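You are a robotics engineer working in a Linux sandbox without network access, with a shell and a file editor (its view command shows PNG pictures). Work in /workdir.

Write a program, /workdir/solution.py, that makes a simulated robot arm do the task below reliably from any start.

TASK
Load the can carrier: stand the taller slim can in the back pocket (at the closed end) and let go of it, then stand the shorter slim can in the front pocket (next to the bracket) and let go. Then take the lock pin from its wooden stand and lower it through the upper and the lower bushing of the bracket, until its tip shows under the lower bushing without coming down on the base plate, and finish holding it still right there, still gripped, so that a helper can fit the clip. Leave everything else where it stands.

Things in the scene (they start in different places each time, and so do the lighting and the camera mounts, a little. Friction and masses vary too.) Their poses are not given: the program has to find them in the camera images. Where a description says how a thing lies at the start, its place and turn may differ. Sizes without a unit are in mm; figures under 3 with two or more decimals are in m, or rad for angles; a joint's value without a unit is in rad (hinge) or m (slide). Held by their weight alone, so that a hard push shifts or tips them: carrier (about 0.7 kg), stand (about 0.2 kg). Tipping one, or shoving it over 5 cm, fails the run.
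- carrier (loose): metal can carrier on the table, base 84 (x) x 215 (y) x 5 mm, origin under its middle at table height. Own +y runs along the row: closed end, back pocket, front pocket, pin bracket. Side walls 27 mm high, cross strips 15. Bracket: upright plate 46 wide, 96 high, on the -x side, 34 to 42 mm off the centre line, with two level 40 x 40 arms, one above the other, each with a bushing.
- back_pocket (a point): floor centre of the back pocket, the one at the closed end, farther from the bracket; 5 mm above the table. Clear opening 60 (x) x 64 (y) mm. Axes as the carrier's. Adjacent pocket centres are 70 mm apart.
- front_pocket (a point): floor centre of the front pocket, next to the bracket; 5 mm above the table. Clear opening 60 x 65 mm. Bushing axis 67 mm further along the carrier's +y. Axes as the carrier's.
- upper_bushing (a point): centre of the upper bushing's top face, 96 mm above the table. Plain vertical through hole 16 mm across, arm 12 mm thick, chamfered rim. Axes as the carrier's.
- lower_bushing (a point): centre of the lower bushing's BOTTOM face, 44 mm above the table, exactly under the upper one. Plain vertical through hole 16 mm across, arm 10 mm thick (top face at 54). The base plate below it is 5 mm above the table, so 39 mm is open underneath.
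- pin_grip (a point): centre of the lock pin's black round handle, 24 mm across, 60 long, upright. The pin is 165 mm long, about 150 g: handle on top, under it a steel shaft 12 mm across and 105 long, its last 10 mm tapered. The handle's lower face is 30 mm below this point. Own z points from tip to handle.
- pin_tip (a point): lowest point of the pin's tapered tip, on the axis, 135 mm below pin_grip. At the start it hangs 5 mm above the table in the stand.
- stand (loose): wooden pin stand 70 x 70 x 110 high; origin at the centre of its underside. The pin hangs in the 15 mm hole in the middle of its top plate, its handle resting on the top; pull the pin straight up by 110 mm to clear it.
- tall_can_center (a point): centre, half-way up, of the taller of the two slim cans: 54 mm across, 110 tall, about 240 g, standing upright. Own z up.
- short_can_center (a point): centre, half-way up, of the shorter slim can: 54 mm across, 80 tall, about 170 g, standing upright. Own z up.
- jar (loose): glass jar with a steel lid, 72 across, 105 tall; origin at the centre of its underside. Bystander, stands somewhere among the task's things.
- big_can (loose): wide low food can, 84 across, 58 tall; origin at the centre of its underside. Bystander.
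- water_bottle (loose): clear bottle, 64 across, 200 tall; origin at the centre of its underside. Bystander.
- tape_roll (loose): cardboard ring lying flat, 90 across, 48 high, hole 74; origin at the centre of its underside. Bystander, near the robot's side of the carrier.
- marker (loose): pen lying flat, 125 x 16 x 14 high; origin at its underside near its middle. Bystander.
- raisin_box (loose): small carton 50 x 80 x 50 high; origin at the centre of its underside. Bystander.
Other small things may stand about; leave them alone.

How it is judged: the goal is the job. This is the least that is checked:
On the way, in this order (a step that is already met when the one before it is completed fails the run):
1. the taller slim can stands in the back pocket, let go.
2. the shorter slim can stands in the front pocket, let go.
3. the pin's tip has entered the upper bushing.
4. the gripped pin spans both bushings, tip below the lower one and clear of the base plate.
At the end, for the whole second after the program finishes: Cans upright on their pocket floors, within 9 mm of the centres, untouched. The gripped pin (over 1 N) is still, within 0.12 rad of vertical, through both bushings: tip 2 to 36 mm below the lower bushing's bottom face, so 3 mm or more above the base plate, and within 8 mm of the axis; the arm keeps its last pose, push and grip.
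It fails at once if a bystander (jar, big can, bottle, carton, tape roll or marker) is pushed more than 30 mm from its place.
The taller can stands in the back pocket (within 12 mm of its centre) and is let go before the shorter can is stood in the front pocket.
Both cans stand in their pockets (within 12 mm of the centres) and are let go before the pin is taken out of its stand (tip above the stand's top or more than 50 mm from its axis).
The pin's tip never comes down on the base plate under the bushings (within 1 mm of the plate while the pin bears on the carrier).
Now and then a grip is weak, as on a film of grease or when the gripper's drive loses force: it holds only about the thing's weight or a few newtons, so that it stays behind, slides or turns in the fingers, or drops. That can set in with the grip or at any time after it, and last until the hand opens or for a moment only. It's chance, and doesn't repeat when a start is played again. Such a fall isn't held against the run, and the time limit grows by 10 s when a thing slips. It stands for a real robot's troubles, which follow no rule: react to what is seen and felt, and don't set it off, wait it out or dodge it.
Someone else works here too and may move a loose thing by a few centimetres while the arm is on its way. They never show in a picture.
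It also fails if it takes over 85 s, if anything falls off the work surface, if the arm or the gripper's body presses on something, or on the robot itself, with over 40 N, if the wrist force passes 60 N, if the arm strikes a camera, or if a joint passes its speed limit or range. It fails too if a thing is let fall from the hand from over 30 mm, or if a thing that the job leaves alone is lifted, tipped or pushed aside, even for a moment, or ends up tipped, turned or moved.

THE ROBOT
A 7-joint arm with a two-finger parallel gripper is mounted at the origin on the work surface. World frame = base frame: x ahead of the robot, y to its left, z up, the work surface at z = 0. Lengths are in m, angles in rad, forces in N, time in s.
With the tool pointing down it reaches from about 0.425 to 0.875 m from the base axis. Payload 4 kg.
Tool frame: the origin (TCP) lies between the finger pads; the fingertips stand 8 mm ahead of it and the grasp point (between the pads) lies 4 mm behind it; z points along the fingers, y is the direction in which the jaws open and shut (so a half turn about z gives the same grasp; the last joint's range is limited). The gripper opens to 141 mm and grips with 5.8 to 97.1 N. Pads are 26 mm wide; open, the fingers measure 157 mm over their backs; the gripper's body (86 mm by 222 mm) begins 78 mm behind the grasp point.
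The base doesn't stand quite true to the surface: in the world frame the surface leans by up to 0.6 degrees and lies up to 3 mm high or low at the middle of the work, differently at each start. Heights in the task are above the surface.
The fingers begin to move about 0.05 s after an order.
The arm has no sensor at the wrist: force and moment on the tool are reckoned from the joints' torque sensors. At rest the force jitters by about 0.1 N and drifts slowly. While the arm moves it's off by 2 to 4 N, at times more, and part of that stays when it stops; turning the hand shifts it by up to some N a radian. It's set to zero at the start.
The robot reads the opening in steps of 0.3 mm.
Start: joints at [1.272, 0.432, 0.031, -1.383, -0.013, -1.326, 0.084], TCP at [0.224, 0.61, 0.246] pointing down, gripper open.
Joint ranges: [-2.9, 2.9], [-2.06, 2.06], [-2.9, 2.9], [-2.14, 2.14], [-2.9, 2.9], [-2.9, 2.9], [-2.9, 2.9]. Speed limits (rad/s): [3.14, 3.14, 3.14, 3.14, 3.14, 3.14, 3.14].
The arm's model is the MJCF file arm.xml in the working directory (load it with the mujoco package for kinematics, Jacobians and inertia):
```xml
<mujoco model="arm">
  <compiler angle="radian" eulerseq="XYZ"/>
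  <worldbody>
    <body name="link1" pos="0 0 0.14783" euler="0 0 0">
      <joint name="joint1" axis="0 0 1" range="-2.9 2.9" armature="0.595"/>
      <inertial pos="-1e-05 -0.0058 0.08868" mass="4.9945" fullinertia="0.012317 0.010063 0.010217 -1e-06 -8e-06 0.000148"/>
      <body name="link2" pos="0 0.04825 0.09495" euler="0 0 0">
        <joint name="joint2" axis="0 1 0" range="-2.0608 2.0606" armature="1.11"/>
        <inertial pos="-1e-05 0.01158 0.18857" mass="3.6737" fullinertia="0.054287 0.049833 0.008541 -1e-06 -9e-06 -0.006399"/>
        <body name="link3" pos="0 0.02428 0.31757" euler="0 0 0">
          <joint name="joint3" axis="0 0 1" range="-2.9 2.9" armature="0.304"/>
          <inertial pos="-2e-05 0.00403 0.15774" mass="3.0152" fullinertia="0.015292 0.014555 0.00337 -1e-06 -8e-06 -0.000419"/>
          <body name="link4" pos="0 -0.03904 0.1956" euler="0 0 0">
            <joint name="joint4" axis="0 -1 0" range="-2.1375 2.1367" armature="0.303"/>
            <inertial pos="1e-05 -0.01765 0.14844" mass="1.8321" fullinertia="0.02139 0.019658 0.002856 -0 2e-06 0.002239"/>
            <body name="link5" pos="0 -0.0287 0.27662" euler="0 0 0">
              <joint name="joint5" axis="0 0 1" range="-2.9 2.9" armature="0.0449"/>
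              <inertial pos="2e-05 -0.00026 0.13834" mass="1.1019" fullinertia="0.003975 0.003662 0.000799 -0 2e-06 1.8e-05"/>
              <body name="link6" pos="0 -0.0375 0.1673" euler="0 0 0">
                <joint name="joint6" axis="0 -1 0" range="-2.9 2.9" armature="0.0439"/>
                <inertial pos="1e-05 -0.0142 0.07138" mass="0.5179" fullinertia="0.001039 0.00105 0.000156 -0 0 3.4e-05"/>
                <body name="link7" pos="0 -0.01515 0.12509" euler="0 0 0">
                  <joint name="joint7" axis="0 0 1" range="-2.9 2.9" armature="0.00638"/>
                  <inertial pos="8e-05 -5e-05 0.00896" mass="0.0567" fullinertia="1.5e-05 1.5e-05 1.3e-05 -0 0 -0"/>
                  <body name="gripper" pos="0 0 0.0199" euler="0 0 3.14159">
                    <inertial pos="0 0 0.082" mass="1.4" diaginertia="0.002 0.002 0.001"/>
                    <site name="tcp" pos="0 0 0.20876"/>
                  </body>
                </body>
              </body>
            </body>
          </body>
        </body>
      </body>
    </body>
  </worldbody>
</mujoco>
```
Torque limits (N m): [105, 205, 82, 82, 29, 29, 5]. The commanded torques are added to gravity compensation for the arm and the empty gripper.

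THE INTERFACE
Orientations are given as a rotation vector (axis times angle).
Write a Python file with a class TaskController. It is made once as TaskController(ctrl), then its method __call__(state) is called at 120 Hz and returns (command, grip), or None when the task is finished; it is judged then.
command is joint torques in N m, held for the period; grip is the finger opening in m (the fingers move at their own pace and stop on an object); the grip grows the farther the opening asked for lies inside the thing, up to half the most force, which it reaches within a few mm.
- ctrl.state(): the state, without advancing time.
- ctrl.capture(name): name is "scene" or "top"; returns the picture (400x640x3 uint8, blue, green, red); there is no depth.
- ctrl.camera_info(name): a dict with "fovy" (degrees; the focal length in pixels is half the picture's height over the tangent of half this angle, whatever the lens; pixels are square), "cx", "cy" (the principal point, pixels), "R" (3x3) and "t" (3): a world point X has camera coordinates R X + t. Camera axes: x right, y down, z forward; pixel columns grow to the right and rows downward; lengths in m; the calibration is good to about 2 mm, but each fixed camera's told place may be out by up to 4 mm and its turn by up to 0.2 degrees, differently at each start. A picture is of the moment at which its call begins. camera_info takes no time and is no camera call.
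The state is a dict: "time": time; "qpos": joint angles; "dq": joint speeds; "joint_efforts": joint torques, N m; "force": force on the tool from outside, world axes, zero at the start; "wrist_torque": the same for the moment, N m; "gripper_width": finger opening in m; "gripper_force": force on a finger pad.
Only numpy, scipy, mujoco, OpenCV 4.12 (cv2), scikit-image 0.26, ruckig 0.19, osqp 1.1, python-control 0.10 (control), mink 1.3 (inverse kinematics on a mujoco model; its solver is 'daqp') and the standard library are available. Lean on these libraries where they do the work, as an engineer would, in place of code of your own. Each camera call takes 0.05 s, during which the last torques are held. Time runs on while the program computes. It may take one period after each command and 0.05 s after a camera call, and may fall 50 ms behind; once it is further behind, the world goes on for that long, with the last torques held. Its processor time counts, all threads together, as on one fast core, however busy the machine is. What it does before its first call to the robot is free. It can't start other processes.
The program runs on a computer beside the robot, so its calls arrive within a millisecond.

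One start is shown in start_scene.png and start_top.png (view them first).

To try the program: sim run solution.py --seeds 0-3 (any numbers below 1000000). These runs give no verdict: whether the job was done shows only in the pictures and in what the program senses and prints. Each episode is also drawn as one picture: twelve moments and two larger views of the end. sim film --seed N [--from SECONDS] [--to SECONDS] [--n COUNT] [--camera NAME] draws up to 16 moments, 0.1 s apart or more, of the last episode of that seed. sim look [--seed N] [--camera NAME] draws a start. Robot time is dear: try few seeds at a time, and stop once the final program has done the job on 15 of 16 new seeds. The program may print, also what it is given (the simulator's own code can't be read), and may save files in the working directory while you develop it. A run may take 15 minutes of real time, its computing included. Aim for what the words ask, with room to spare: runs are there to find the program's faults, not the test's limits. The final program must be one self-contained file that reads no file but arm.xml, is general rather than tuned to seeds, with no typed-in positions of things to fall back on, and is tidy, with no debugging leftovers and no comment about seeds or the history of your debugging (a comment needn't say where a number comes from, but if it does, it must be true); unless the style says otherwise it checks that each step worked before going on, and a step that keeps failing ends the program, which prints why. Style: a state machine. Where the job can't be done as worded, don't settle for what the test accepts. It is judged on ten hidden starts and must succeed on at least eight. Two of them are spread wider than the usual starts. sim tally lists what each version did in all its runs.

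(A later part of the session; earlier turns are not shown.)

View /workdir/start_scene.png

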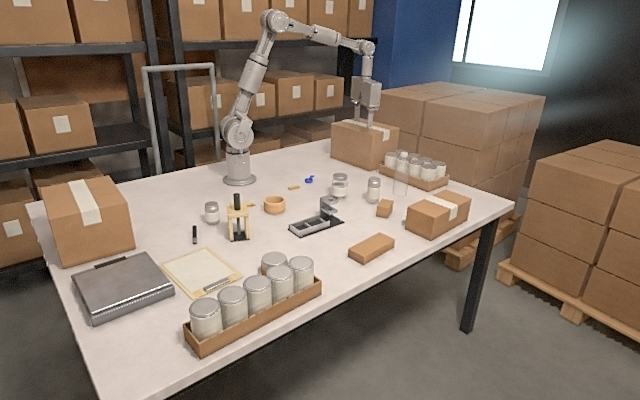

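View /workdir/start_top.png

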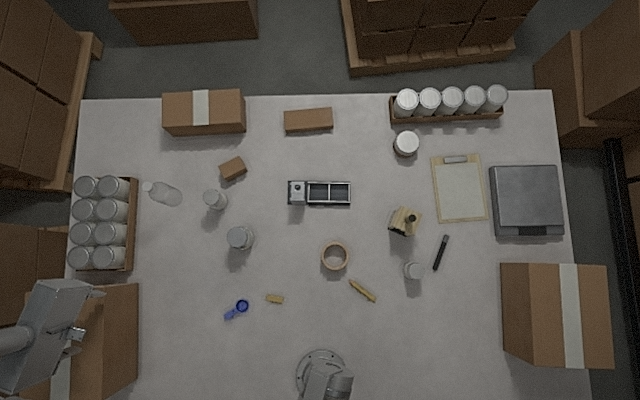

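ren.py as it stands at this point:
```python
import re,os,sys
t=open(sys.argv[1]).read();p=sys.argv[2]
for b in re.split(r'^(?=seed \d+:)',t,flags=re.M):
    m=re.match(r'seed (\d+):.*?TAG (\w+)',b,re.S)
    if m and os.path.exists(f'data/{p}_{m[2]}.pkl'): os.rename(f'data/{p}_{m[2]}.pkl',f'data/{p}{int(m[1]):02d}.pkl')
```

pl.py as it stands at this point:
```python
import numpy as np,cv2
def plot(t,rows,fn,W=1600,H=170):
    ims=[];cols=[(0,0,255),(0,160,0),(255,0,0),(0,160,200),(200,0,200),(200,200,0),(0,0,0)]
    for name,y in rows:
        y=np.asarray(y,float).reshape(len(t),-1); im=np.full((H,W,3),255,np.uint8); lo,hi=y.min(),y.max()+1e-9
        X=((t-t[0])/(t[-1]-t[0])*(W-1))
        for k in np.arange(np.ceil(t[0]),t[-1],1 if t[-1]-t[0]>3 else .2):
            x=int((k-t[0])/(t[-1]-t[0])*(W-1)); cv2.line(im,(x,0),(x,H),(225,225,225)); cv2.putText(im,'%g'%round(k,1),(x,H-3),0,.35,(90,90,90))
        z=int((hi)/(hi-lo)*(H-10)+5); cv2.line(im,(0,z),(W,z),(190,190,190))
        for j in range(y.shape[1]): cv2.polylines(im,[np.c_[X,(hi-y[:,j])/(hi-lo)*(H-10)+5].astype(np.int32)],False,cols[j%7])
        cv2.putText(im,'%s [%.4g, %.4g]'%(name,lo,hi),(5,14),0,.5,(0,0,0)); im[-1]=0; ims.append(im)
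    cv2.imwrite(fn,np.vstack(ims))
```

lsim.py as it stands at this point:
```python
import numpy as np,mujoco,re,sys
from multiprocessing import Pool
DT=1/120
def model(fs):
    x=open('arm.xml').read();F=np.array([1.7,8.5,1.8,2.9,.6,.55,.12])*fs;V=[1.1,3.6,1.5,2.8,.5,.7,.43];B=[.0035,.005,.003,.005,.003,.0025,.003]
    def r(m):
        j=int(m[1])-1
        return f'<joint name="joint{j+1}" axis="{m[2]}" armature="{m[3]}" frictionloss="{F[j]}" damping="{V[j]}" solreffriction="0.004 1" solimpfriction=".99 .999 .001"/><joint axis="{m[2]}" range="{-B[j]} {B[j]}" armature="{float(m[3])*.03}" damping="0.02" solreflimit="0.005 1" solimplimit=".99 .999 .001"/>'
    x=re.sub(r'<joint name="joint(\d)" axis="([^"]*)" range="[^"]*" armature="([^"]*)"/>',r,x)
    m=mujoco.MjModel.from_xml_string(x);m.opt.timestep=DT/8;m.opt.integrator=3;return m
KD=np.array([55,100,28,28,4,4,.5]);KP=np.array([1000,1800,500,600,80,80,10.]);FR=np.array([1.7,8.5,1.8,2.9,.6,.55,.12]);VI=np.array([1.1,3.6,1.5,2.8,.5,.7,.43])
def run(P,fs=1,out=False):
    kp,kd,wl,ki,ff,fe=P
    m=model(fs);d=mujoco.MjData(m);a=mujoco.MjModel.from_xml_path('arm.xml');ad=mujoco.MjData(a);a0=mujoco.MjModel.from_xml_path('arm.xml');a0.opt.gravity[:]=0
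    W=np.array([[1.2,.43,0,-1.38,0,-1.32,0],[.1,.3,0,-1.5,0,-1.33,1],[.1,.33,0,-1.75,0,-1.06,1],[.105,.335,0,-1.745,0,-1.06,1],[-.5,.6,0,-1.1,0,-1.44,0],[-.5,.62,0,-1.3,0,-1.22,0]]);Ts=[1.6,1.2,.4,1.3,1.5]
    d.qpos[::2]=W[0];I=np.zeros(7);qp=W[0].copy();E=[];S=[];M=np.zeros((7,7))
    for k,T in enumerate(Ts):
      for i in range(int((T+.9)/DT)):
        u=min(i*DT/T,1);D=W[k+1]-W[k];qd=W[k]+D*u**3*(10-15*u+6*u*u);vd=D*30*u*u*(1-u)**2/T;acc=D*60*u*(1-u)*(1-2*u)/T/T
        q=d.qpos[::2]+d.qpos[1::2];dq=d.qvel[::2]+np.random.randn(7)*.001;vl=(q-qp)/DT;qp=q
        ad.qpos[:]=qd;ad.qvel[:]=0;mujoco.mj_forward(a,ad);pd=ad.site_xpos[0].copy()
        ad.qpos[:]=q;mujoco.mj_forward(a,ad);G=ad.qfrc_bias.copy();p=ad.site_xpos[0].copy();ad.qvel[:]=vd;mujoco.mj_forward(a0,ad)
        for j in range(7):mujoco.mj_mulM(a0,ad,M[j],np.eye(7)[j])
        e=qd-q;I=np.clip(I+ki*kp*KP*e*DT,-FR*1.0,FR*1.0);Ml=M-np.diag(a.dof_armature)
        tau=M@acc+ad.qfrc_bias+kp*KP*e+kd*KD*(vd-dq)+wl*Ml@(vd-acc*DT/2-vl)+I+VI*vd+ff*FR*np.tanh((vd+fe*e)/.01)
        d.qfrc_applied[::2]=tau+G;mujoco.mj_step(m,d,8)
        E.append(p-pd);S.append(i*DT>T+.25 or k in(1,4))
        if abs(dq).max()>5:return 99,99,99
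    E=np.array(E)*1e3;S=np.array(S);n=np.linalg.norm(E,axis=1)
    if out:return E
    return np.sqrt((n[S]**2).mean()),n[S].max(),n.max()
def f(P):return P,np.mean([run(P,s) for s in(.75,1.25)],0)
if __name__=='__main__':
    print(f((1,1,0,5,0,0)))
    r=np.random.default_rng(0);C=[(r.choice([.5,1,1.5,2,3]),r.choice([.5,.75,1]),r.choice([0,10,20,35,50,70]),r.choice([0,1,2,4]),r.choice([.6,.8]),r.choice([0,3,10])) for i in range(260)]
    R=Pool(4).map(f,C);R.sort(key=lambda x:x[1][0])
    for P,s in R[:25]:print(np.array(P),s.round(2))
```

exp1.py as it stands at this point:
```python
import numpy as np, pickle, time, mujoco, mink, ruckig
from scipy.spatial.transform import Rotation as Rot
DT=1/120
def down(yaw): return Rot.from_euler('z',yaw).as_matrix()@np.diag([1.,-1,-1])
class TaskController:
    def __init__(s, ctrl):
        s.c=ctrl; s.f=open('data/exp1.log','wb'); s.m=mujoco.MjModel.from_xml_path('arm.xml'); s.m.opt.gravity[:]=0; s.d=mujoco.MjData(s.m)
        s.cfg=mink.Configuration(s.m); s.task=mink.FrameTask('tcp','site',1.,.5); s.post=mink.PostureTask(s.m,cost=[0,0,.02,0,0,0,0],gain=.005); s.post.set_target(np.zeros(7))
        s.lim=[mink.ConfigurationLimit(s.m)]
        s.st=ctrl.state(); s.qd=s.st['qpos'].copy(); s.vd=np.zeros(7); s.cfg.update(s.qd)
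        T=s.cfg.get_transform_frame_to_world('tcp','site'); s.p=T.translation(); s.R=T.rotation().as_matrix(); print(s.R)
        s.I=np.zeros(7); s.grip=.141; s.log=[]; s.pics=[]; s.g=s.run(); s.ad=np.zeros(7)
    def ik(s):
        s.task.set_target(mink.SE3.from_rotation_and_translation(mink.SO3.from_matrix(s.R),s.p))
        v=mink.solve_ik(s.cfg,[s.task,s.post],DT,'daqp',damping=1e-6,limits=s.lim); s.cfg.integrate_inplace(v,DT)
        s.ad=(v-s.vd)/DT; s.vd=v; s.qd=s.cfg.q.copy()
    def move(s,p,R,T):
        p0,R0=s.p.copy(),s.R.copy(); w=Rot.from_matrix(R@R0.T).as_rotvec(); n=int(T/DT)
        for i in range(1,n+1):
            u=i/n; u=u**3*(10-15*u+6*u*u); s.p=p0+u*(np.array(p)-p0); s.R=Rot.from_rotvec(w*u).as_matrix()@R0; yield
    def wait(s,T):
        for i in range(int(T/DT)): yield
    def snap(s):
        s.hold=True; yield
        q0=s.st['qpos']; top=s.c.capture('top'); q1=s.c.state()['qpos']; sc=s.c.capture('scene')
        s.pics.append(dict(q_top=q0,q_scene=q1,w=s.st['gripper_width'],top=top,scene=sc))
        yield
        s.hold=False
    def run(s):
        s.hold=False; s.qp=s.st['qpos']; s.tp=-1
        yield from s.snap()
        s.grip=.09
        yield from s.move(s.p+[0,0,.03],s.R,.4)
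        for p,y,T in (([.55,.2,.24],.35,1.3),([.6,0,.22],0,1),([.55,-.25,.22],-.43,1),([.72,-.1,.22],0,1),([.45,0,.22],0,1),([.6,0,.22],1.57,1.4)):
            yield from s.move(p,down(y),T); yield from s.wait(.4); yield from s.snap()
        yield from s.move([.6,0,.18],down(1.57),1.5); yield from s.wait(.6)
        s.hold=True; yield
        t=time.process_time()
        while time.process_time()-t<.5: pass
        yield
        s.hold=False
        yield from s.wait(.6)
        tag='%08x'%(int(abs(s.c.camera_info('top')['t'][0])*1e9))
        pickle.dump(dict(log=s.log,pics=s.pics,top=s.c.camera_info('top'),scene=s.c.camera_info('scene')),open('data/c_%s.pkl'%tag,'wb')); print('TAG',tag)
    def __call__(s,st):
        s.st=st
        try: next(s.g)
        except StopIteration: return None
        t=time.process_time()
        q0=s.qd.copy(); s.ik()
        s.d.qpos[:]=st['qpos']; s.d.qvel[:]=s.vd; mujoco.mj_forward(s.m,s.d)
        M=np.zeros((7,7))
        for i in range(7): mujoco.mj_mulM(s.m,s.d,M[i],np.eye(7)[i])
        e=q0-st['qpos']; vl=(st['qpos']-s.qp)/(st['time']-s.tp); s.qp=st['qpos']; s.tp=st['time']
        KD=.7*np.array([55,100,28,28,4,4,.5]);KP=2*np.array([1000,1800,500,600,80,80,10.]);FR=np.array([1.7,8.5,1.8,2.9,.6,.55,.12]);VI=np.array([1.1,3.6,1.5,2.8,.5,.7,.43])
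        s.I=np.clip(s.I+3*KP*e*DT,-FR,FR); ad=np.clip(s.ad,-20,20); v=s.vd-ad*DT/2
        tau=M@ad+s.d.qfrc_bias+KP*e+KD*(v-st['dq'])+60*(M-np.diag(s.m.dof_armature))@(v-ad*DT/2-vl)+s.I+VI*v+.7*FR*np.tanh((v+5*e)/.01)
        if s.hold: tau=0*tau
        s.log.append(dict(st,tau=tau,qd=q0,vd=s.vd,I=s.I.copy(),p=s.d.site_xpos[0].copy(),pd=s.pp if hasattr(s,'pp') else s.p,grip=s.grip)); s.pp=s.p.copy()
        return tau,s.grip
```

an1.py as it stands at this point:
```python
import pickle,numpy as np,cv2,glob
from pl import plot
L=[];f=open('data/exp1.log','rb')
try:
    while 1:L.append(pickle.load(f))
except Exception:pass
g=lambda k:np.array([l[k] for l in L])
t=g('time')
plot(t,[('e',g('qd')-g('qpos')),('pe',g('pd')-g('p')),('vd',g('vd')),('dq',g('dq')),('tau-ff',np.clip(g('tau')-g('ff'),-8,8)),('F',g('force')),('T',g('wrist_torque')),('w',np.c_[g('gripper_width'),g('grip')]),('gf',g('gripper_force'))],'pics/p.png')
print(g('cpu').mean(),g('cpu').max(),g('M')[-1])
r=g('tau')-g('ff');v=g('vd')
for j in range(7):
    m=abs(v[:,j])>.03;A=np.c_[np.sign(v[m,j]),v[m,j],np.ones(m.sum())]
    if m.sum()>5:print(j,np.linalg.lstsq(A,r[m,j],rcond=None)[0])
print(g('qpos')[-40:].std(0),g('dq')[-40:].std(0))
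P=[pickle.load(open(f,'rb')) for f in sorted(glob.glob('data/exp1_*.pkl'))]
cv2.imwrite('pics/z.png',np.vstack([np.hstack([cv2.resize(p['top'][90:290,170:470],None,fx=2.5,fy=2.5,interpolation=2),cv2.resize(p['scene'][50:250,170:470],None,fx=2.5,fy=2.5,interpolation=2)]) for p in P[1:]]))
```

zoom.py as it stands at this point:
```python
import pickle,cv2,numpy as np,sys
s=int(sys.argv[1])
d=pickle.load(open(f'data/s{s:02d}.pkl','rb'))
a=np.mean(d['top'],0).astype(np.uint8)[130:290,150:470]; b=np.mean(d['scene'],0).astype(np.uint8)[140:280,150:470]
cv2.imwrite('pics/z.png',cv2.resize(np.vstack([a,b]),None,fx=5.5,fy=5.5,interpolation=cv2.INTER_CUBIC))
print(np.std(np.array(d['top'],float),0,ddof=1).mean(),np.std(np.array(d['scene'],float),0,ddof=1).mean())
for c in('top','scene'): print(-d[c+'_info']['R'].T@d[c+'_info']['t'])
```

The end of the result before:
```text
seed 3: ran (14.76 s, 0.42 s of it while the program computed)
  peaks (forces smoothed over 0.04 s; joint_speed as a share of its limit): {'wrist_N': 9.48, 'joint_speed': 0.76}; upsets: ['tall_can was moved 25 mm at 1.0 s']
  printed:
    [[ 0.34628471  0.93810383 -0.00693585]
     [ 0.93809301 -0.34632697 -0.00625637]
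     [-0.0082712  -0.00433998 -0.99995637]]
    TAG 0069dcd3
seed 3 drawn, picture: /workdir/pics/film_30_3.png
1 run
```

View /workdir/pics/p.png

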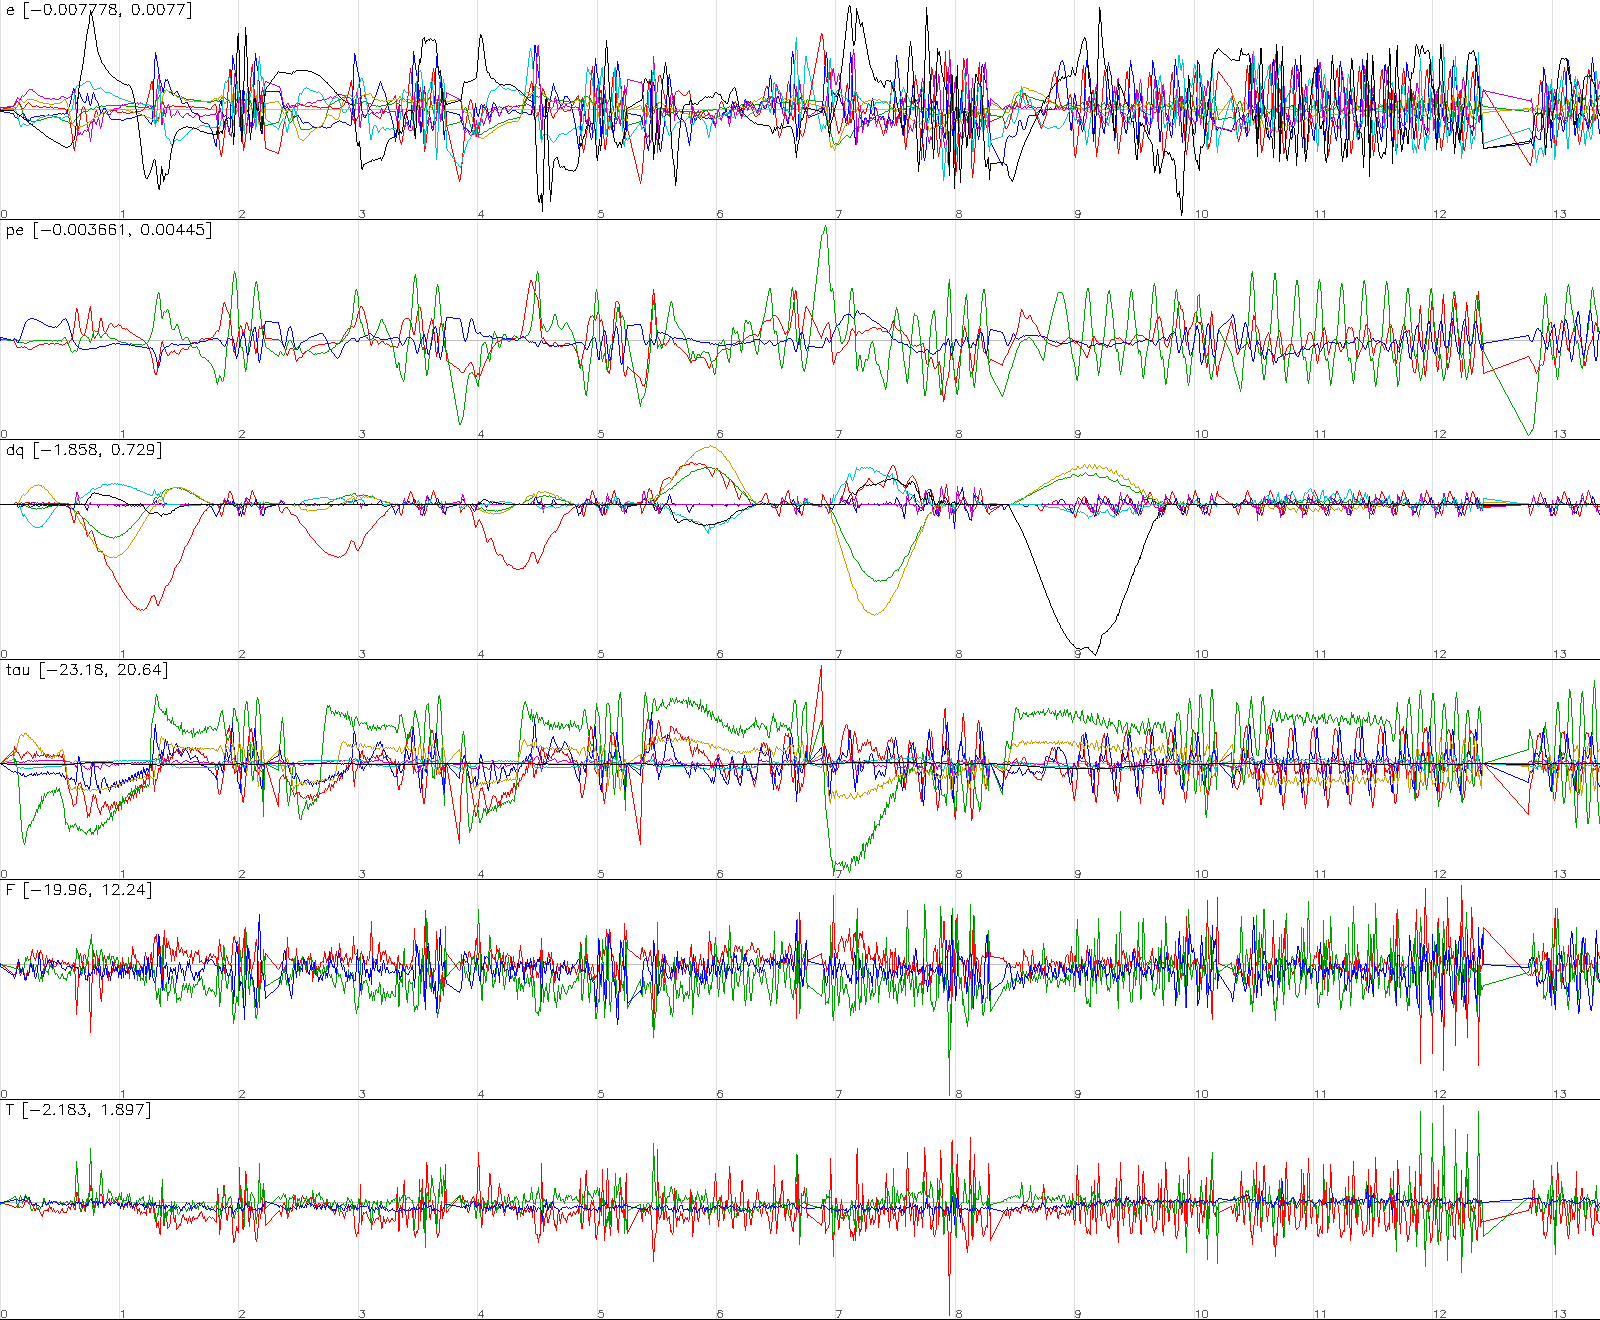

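```bash
cd /workdir; python - <<'E'
t=open('lsim.py').read()
t=t.replace("kp,kd,wl,ki,ff,fe=P","kp,kd,wl,ki,ff,leak=P;gap=np.zeros(7);dp=np.zeros(7);V=[]")
t=t.replace("e=qd-q;I=","gap=np.clip(gap*(1-leak*DT)+((dq+dp)/2-vl)*DT,-.007,.007)*np.array([1,0,1,0,1,1,0]);dp=dq;e=qd-q-gap;I=")
t=t.replace("np.tanh((vd+fe*e)/.01)","np.tanh(vd/.01)").replace("d.qfrc_applied[::2]=tau+G;","d.qfrc_applied[::2]=tau+G;d.qfrc_applied[:2]+=.05*(fs-.9)*4;")
t=t.replace("return np.sqrt((n[S]**2).mean()),n[S].max(),n.max()","v=np.linalg.norm(np.gradient(E,axis=0),axis=1)/DT;return np.sqrt((n[S]**2).mean()),n[S].max(),n.max(),np.sqrt((v[S]**2).mean())").replace("99,99,99","99,99,99,99")
t=t.replace("r.choice([0,3,10])","r.choice([1,2,4,8,16,120])").replace("r.choice([0,10,20,35,50,70])","r.choice([0,5,10,20,35])").replace("key=lambda x:x[1][0]","key=lambda x:x[1][0]+x[1][3]*.12").replace("range(260)","range(400)")
open('lsim.py','w').write(t)
E
OMP_NUM_THREADS=1 python lsim.py
```

```text
((1, 1, 0, 5, 0, 0), array([3.0802987 , 4.93592372, 8.04538466, 7.73839338]))
[ 3.    0.75 20.    2.    0.6   8.  ] [0.62 1.36 4.58 4.65]
[ 3.    0.75 35.    2.    0.8   2.  ] [0.69 1.48 4.6  4.13]
[ 3.    0.75 20.    4.    0.6   4.  ] [0.65 1.84 5.06 4.74]
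[ 3.    0.75 35.    4.    0.6   8.  ] [0.57 1.8  4.03 5.43]
[ 3.   0.5 35.   4.   0.6  8. ] [0.56 1.82 3.94 5.51]
[ 3.   0.5 35.   4.   0.6  8. ] [0.56 1.81 3.94 5.51]
[ 3.   1.  35.   1.   0.8  4. ] [0.72 1.46 4.13 4.24]
[ 2.   1.  35.   4.   0.8  8. ] [0.65 1.61 3.93 4.89]
[ 2.    0.75 35.    4.    0.6   8.  ] [0.64 1.73 3.86 4.95]
[ 3.   0.5 20.   4.   0.6  4. ] [0.63 1.8  4.99 5.05]
[3.  1.  5.  2.  0.8 8. ] [0.64 1.43 5.69 5.12]
[ 2.    0.75 35.    4.    0.8   8.  ] [0.65 1.64 3.88 5.03]
[3.  1.  5.  2.  0.8 4. ] [0.71 1.98 5.99 4.62]
[ 3.   1.  35.   1.   0.6  4. ] [0.76 1.48 4.21 4.26]
[ 3.   1.  35.   1.   0.6  4. ] [0.76 1.47 4.18 4.28]
[ 3.    0.75 10.    1.    0.8   8.  ] [0.71 1.42 5.01 4.74]
[3.  1.  5.  1.  0.8 8. ] [0.72 1.47 5.56 4.69]
[ 2.    0.75 35.    2.    0.8   8.  ] [0.74 1.47 3.8  4.56]
[ 2.    0.75 35.    1.    0.8  16.  ] [0.79 1.56 3.42 4.17]
[ 2.   0.5 35.   2.   0.8  8. ] [0.73 1.46 3.88 4.64]
[ 3.   1.  20.   1.   0.8  2. ] [0.79 1.55 5.05 4.23]
[ 3.   0.5 10.   2.   0.6  8. ] [0.63 1.52 4.99 5.56]
[ 2.   0.5 35.   2.   0.6  8. ] [0.75 1.63 3.88 4.57]
[ 3.   0.5 20.   1.   0.8  4. ] [0.75 1.6  4.88 4.63]
[ 3.    0.75 35.    2.    0.8   1.  ] [0.81 1.59 4.61 4.07]
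```

```bash
cd /workdir; python - <<'E'
t=open('exp1.py').read()
t=t.replace("s.hold=False; s.qp=","s.gap=np.zeros(7); s.dp=np.zeros(7); s.hold=False; s.qp=")
t=t.replace("KD=.7*","s.gap=np.clip(s.gap*(1-6*DT)+((st['dq']+s.dp)/2-vl)*DT,-.007,.007)*[1,0,1,0,1,1,0]; s.dp=st['dq']; e=e-s.gap\n        KD=.8*").replace("KP=2*","KP=2.5*").replace("3*KP*e","2*KP*e").replace("60*(M","25*(M").replace("(v+5*e)","v")
open('exp1.py','w').write(t)
E
sim run exp1.py --seeds 0-5 >o.log; grep -v '^    ' o.log; python ren.py o.log c
python - <<'E'
import pickle,numpy as np
from pl import plot
L=pickle.load(open('data/c03.pkl','rb'))['log'];g=lambda k:np.array([l[k] for l in L])
plot(g('time'),[('e',g('qd')-g('qpos')),('pe',g('pd')-g('p')),('dq',g('dq')),('tau',g('tau')),('F',g('force')),('T',g('wrist_torque'))],'pics/p.png',H=220)
E
```

View /workdir/pics/p.png

```text
seed 0: ran (14.77 s, 0.43 s of it while the program computed)
  peaks (forces smoothed over 0.04 s; joint_speed as a share of its limit): {'wrist_N': 3.88, 'joint_speed': 0.68}
  printed:
seed 1: ran (14.77 s, 0.43 s of it while the program computed)
  peaks (forces smoothed over 0.04 s; joint_speed as a share of its limit): {'wrist_N': 4.12, 'joint_speed': 0.68}
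  printed:
seed 2: ran (14.74 s, 0.41 s of it while the program computed)
  peaks (forces smoothed over 0.04 s; joint_speed as a share of its limit): {'wrist_N': 4.71, 'joint_speed': 0.68}
  printed:
seed 3: ran (14.78 s, 0.45 s of it while the program computed)
  peaks (forces smoothed over 0.04 s; joint_speed as a share of its limit): {'wrist_N': 4.41, 'joint_speed': 0.68}; upsets: ['tall_can was moved 25 mm at 1.0 s']
  printed:
seed 4: ran (14.72 s, 0.39 s of it while the program computed)
  peaks (forces smoothed over 0.04 s; joint_speed as a share of its limit): {'wrist_N': 4.36, 'joint_speed': 0.68}
  printed:
seed 5: ran (14.73 s, 0.4 s of it while the program computed)
  peaks (forces smoothed over 0.04 s; joint_speed as a share of its limit): {'wrist_N': 4.0, 'joint_speed': 0.68}
  printed:
seed 0 drawn, picture: /workdir/pics/film_36_0.png
seed 1 drawn, picture: /workdir/pics/film_36_1.png
seed 2 drawn, picture: /workdir/pics/film_36_2.png
seed 3 drawn, picture: /workdir/pics/film_36_3.png
seed 4 drawn, picture: /workdir/pics/film_36_4.png
seed 5 drawn, picture: /workdir/pics/film_36_5.png
6 run
```

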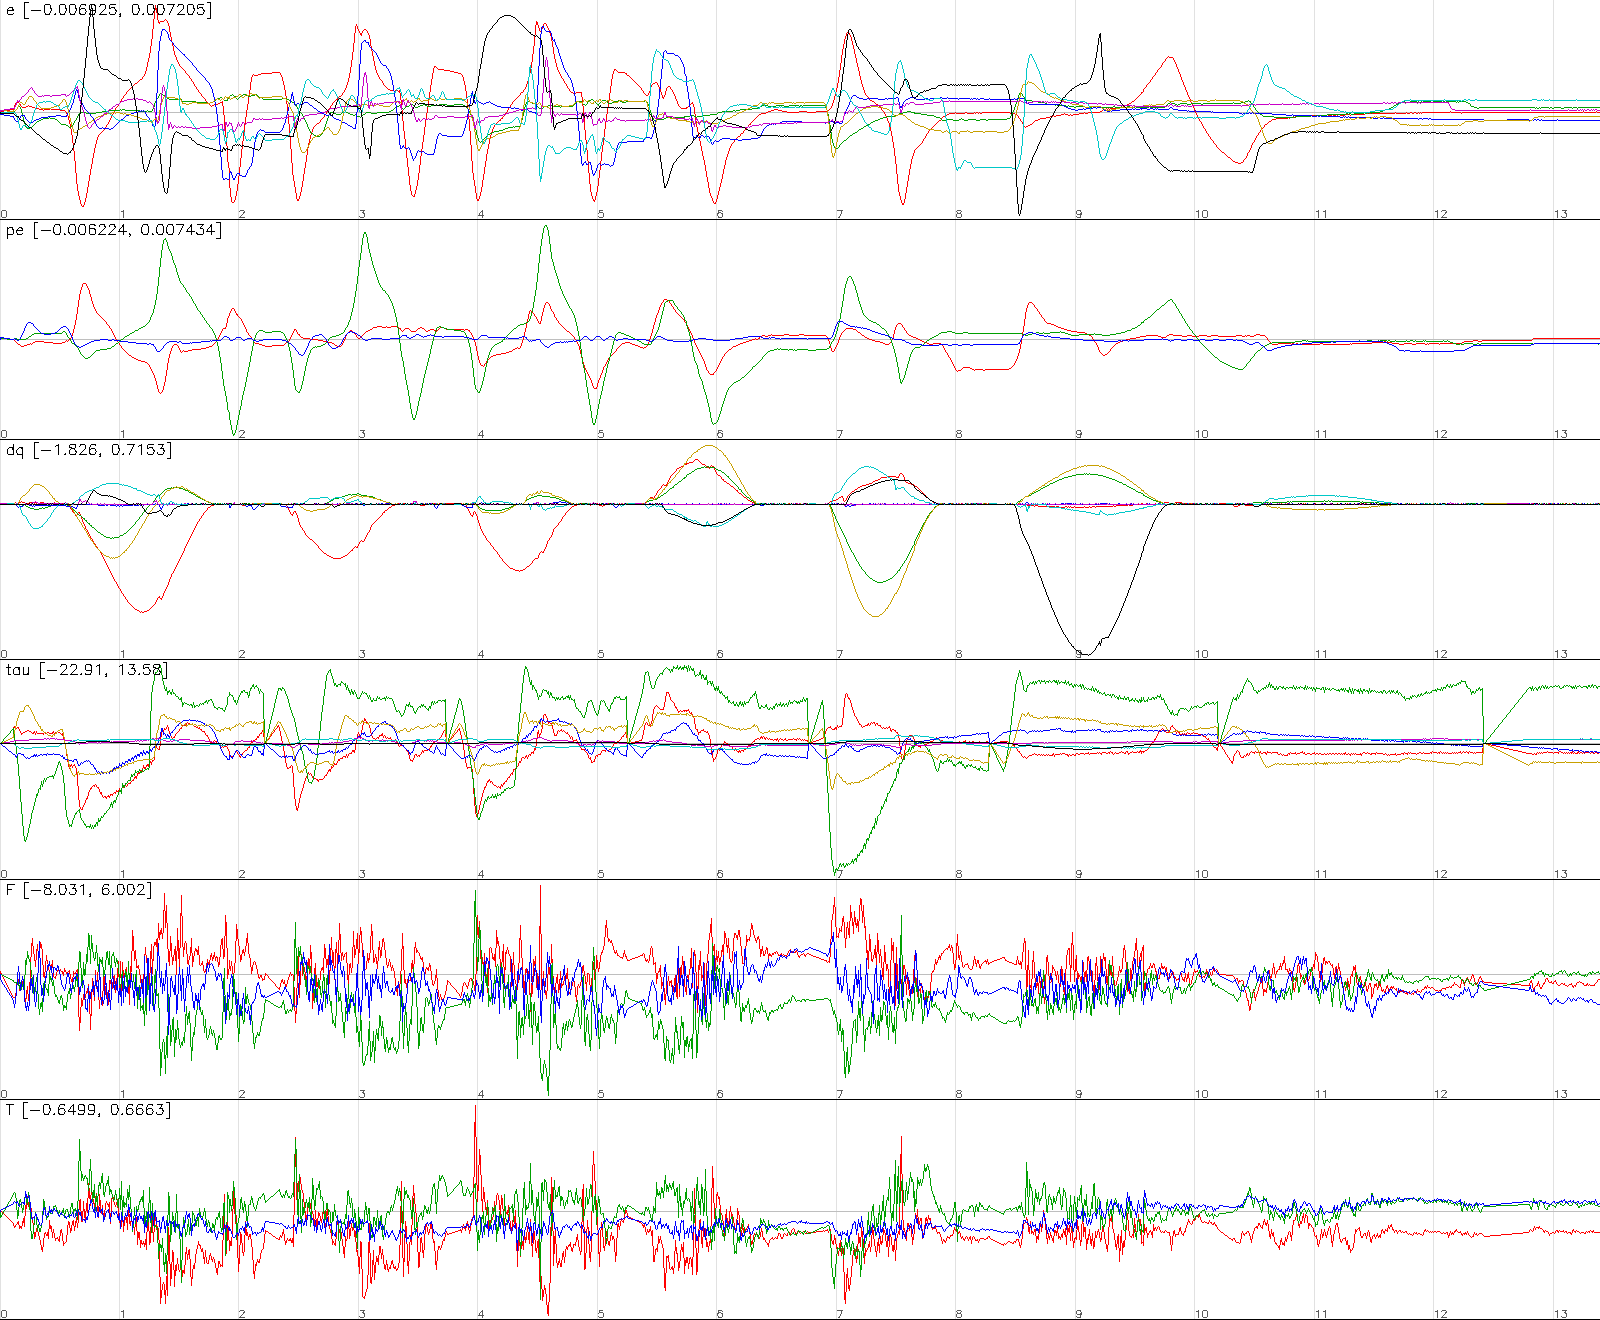

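```bash
cd /workdir; cat > ov.py <<'E'
import pickle,numpy as np,cv2,mujoco,itertools,sys
m=mujoco.MjModel.from_xml_path('arm.xml');d=mujoco.MjData(m)
def proj(c,X):
    Y=X@c['R'].T+c['t'];f=200/np.tan(np.radians(c['fovy'])/2);return Y[...,:2]/Y[...,2:]*f+[c['cx'],c['cy']]
D=pickle.load(open('data/c%02d.pkl'%int(sys.argv[1]),'rb'));rows=[]
for cam in('top','scene'):
  row=[]
  for i in (2,3,6):
    p=D['pics'][i];d.qpos[:]=p['q_'+cam];mujoco.mj_kinematics(m,d);R=d.site_xmat[0].reshape(3,3);o=d.site_xpos[0]
    C=np.array(list(itertools.product([-.043,.043],[-.111,.111],[-.082,-.2088])))@R.T+o
    u=proj(D[cam],np.vstack([C,o]));c=np.round(u.mean(0)).astype(int)-60;Z=5
    im=cv2.resize(p[cam][c[1]:c[1]+120,c[0]:c[0]+120],None,fx=Z,fy=Z,interpolation=cv2.INTER_CUBIC)
    for x in u:cv2.circle(im,tuple(((x-c+.5)*Z).astype(int)),2,(0,0,255),-1)
    row.append(im)
  rows.append(np.hstack(row))
cv2.imwrite('pics/z.png',np.vstack(rows))
E
python ov.py 1
```

View /workdir/pics/z.png

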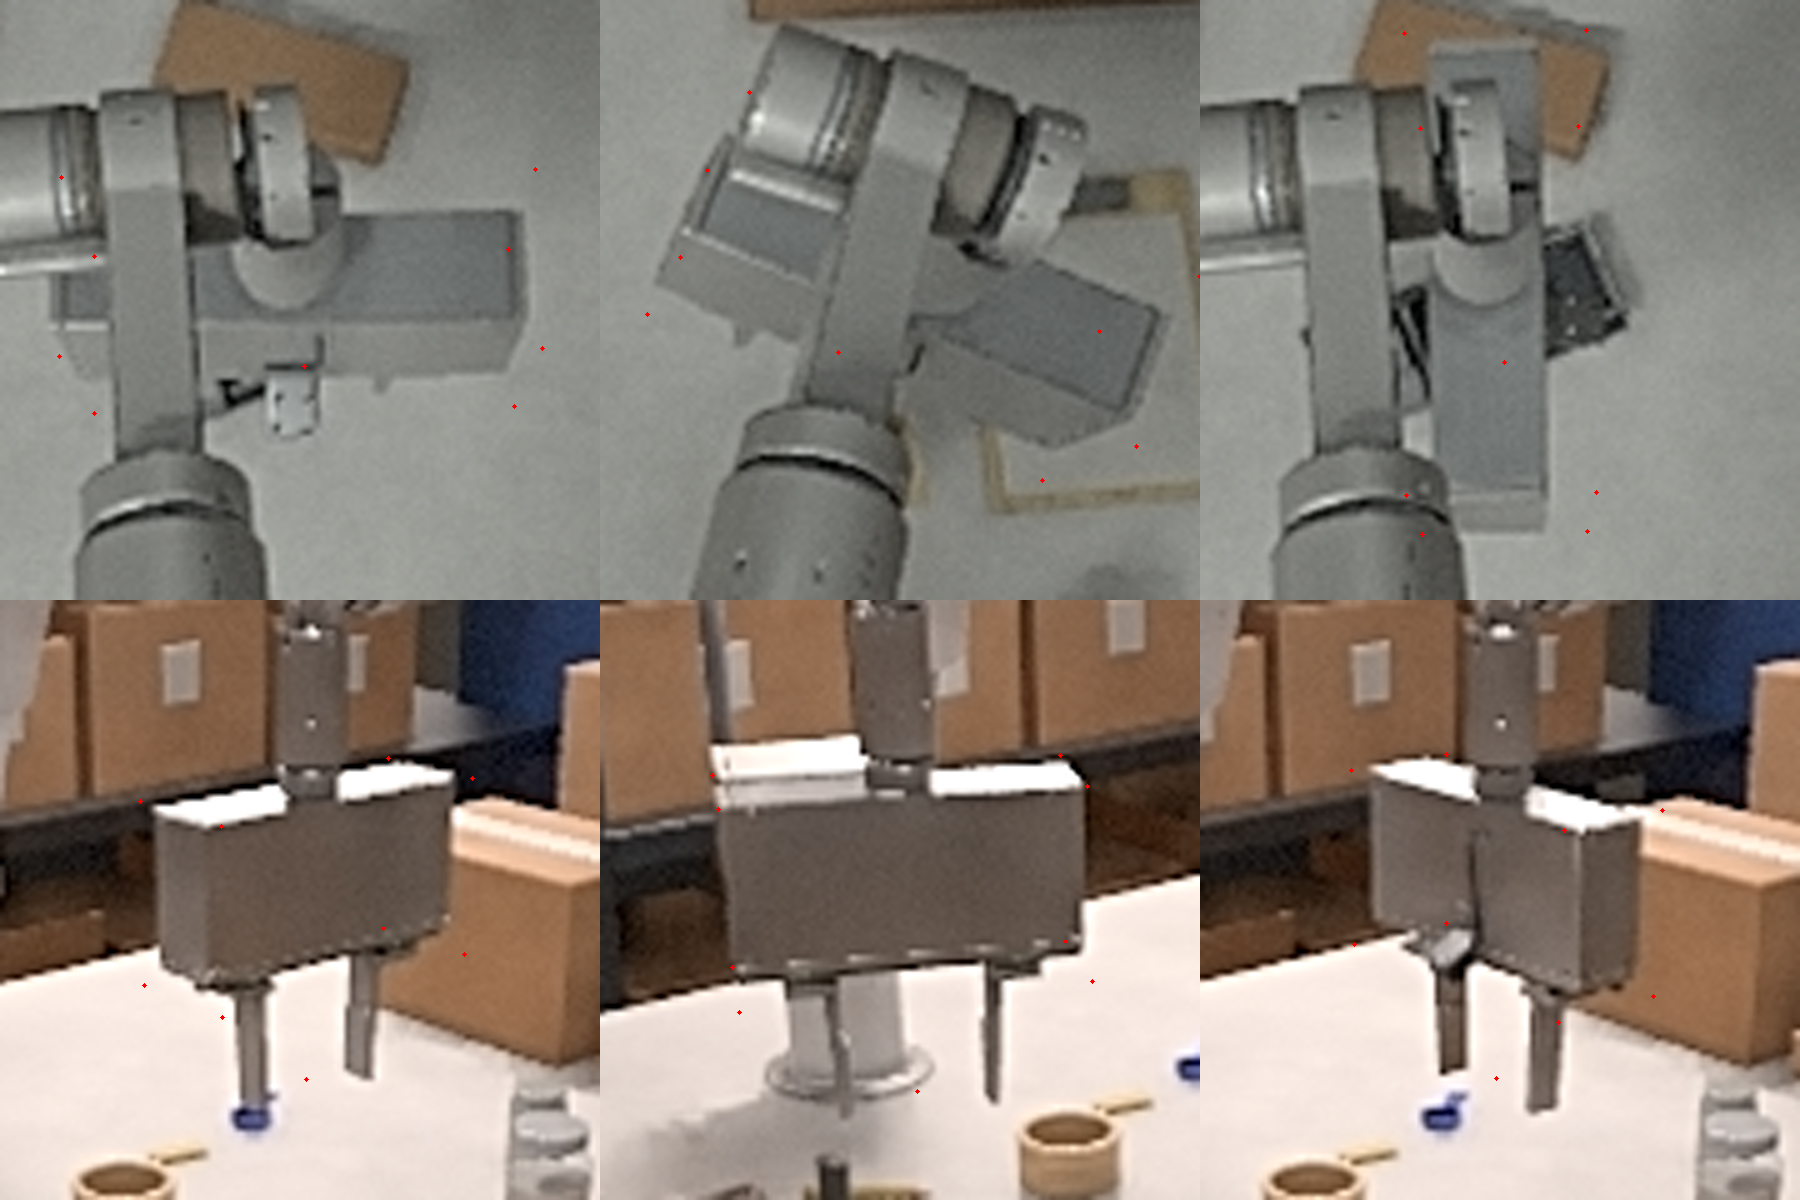

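```bash
cd /workdir; python -c "
import mujoco;print(mujoco.__version__);print(mujoco.mj_multiRay.__doc__[:900])"
cat > z2.py <<'E'
import pickle,numpy as np,cv2
from scipy.optimize import minimize
def proj(c,X):
    Y=X@c['R'].T+c['t'];f=200/np.tan(np.radians(c['fovy'])/2);return (Y[...,:2]/Y[...,2:]*f+[c['cx'],c['cy']]).astype(np.float32)
def ortho(im,c,p,z,hx,hy,st):
    x,y=np.meshgrid(np.arange(-hx,hx+1e-9,st),np.arange(-hy,hy+1e-9,st),indexing='ij');C,S=np.cos(p[2]),np.sin(p[2])
    return cv2.remap(im,proj(c,np.dstack([p[0]+C*x-S*y,p[1]+S*x+C*y,0*x+z])),None,cv2.INTER_CUBIC)
A={.005:[],.027:[],.096:[]};PS=[]
for s in range(24):
    d=pickle.load(open(f'data/s{s:02d}.pkl','rb'));im=np.mean(d['top'],0).astype(np.float32);g=im.mean(2);c=d['top_info']
    o=ortho(g,c,(.65,0,0),.005,.22,.32,.003);m=(o<.45*np.median(o)).astype(np.uint8);m=cv2.morphologyEx(m,cv2.MORPH_CLOSE,np.ones((7,7)));n,l,st,ce=cv2.connectedComponentsWithStats(m);k=1+st[1:,4].argmax()
    r=cv2.minAreaRect(np.argwhere(l==k).astype(np.float32));a=(np.radians(r[2])+np.pi/4)%(np.pi/2)-np.pi/4;p=np.array([.43+r[0][0]*.003,-.32+r[0][1]*.003,a])
    def f(p):
        a=ortho(g,c,p*[1,1,10],.005,.0405,.106,.0005);b=ortho(g,c,p*[1,1,10],.005,.0435,.109,.0005)
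        e=lambda a:np.r_[a[0],a[-1],a[:,0],a[:,0],a[:,-1],a[:,-1]].mean()
        return e(a)-e(b)
    p=p/[1,1,10];p=minimize(f,p,method='Nelder-Mead',options=dict(initial_simplex=np.vstack([p,p+np.eye(3)*.002]),xatol=1e-5)).x*[1,1,10];PS.append(p)
    for z in A:A[z].append(ortho(im,c,p,z,.055,.12,.0002))
print(np.round(PS,3))
o=[]
for z in A:
    a=np.clip(np.mean(A[z],0)*1.5,0,255).astype(np.uint8)
    for y in range(-120,121,10):cv2.line(a,(600+y*5,0),(600+y*5,14),(0,0,255));cv2.putText(a,str(y),(590+y*5,28),0,.4,(0,0,255))
    for y in range(-50,51,10):cv2.line(a,(0,275+y*5),(14,275+y*5),(0,0,255));cv2.putText(a,str(y),(16,280+y*5),0,.4,(0,0,255))
    o.append(a)
cv2.imwrite('pics/z.png',np.vstack(o))
from scipy.signal import find_peaks
def pk(pr,o):
    g=np.gradient(pr);return [(round(i*.2-o,1),round(float(g[i]),1)) for i in find_peaks(abs(g),height=.6)[0]]
for z in A:
    a=np.mean(A[z],0).mean(2);print(z,'y',pk(a[260:290].mean(0),120));print('  x pocket',pk(a[:,200:350].mean(1),55));print('  x brk',pk(a[:,940:970].mean(1),55))
E
python z2.py
```

View /workdir/pics/z.png

```text
3.10.0
mj_multiRay(m: mujoco._structs.MjModel, d: mujoco._structs.MjData, pnt: typing.Annotated[numpy.typing.NDArray[numpy.float64], "[3, 1]"], vec: typing.Annotated[numpy.typing.NDArray[numpy.float64], "[m, 1]"], geomgroup: typing.Annotated[numpy.typing.NDArray[numpy.uint8], "[6, 1]"] | None, flg_static: bool, bodyexclude: typing.SupportsInt | typing.SupportsIndex, geomid: typing.Annotated[numpy.typing.NDArray[numpy.int32], "[m, 1]", "flags.writeable"], dist: typing.Annotated[numpy.typing.NDArray[numpy.float64], "[m, 1]", "flags.writeable"], normal: typing.Annotated[numpy.typing.NDArray[numpy.float64], "[m, 1]", "flags.writeable"] | None, nray: typing.SupportsInt | typing.SupportsIndex, cutoff: typing.SupportsFloat | typing.SupportsIndex) -> None

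Intersect multiple rays emanating from a single point, compute normals if given. Similar semantics to mj_ray, but vec, normal and dist are arrays. G
[[ 0.498  0.003 -0.381]
 [ 0.674  0.028  0.372]
 [ 0.552 -0.029 -0.32 ]
 [ 0.499 -0.037  0.075]
 [ 0.586  0.084 -0.33 ]
 [ 0.636 -0.07  -0.17 ]
 [ 0.62  -0.001 -0.09 ]
 [ 0.574 -0.031 -0.216]
 [ 0.593  0.079  0.244]
 [ 0.639  0.006  0.229]
 [ 0.622 -0.046 -0.276]
 [ 0.451  0.025 -0.37 ]
 [ 0.509  0.14  -0.252]
 [ 0.68  -0.051 -0.183]
 [ 0.648 -0.132  0.292]
 [ 0.52  -0.031 -0.355]
 [ 0.584  0.048 -0.115]
 [ 0.608 -0.1   -0.093]
 [ 0.6    0.014 -0.325]
 [ 0.615  0.144 -0.34 ]
 [ 0.484 -0.013  0.031]
 [ 0.645 -0.095 -0.323]
 [ 0.563 -0.045  0.128]
 [ 0.67   0.004 -0.301]]
0.005 y [(np.float64(-108.8), -1.6), (np.float64(-104.2), 1.8), (np.float64(-98.2), -3.5), (np.float64(-92.8), 1.0), (np.float64(-92.2), 1.0), (np.float64(-41.6), -0.8), (np.float64(-36.4), 5.1), (np.float64(-30.0), -4.2), (np.float64(-29.6), -4.2), (np.float64(-24.0), 1.2), (np.float64(29.0), -0.9), (np.float64(34.0), 4.3), (np.float64(40.2), -3.3), (np.float64(46.4), 1.4), (np.float64(51.4), 1.4), (np.float64(52.4), 1.5), (np.float64(53.0), 1.5), (np.float64(53.6), 1.5), (np.float64(57.6), 0.7), (np.float64(98.8), -1.0), (np.float64(102.4), -1.3), (np.float64(108.0), 3.1)]
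  x pocket [(np.float64(-42.2), -3.5), (np.float64(-33.8), 4.5), (np.float64(-27.0), -4.1), (np.float64(-21.8), 1.4), (np.float64(25.2), -1.0), (np.float64(31.6), 4.7), (np.float64(36.6), -3.1), (np.float64(42.0), 2.9)]
  x brk [(np.float64(-44.4), -1.2), (np.float64(-37.6), 0.6), (np.float64(-37.2), 0.6), (np.float64(0.4), -0.6), (np.float64(12.0), -1.1), (np.float64(19.0), 0.7), (np.float64(19.4), 0.7), (np.float64(36.8), -1.4), (np.float64(41.8), 2.4)]
0.027 y [(np.float64(-108.0), -1.6), (np.float64(-104.2), 2.7), (np.float64(-98.2), -4.3), (np.float64(-97.8), -4.3), (np.float64(-92.6), 1.3), (np.float64(-42.4), -1.1), (np.float64(-37.2), 5.3), (np.float64(-30.4), -4.2), (np.float64(-24.2), 1.0), (np.float64(26.2), -0.8), (np.float64(32.4), 4.0), (np.float64(38.6), -3.7), (np.float64(49.8), 1.9), (np.float64(79.6), 0.7), (np.float64(97.6), -1.6), (np.float64(98.0), -1.6), (np.float64(105.6), 3.0)]
  x pocket [(np.float64(-45.6), -3.1), (np.float64(-36.4), 4.8), (np.float64(-30.2), -4.4), (np.float64(-25.0), 1.6), (np.float64(22.0), -0.9), (np.float64(27.6), 5.0), (np.float64(32.6), -3.0), (np.float64(38.0), 2.8)]
  x brk [(np.float64(-48.0), -1.0), (np.float64(5.8), -1.4), (np.float64(6.4), -1.4), (np.float64(14.2), 1.4), (np.float64(21.6), 0.8), (np.float64(22.6), 0.8), (np.float64(32.4), -1.7), (np.float64(38.4), 2.6)]
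0.096 y [(np.float64(-103.6), -0.7), (np.float64(-96.2), -1.4), (np.float64(-95.0), -1.4), (np.float64(-93.0), -1.5), (np.float64(-38.0), 1.2), (np.float64(-32.2), -0.7), (np.float64(-29.4), -1.0), (np.float64(-28.8), -1.0), (np.float64(28.0), 1.2), (np.float64(35.8), -1.0), (np.float64(46.6), 2.7), (np.float64(59.6), -3.2), (np.float64(65.2), 0.8), (np.float64(76.8), 3.5), (np.float64(89.2), -2.9), (np.float64(96.8), 1.7), (np.float64(103.0), 1.3)]
  x pocket [(np.float64(-49.0), 1.1), (np.float64(-44.0), -0.9), (np.float64(-34.0), -0.8), (np.float64(-33.6), -0.8), (np.float64(12.2), 1.4), (np.float64(12.6), 1.4), (np.float64(21.2), 1.1), (np.float64(31.2), 1.0)]
  x brk [(np.float64(-41.4), 1.0), (np.float64(-8.0), -3.0), (np.float64(-1.8), 0.6), (np.float64(-1.4), 0.6), (np.float64(8.0), 3.5), (np.float64(18.8), -2.0), (np.float64(24.6), 1.4), (np.float64(31.8), 1.0)]
```

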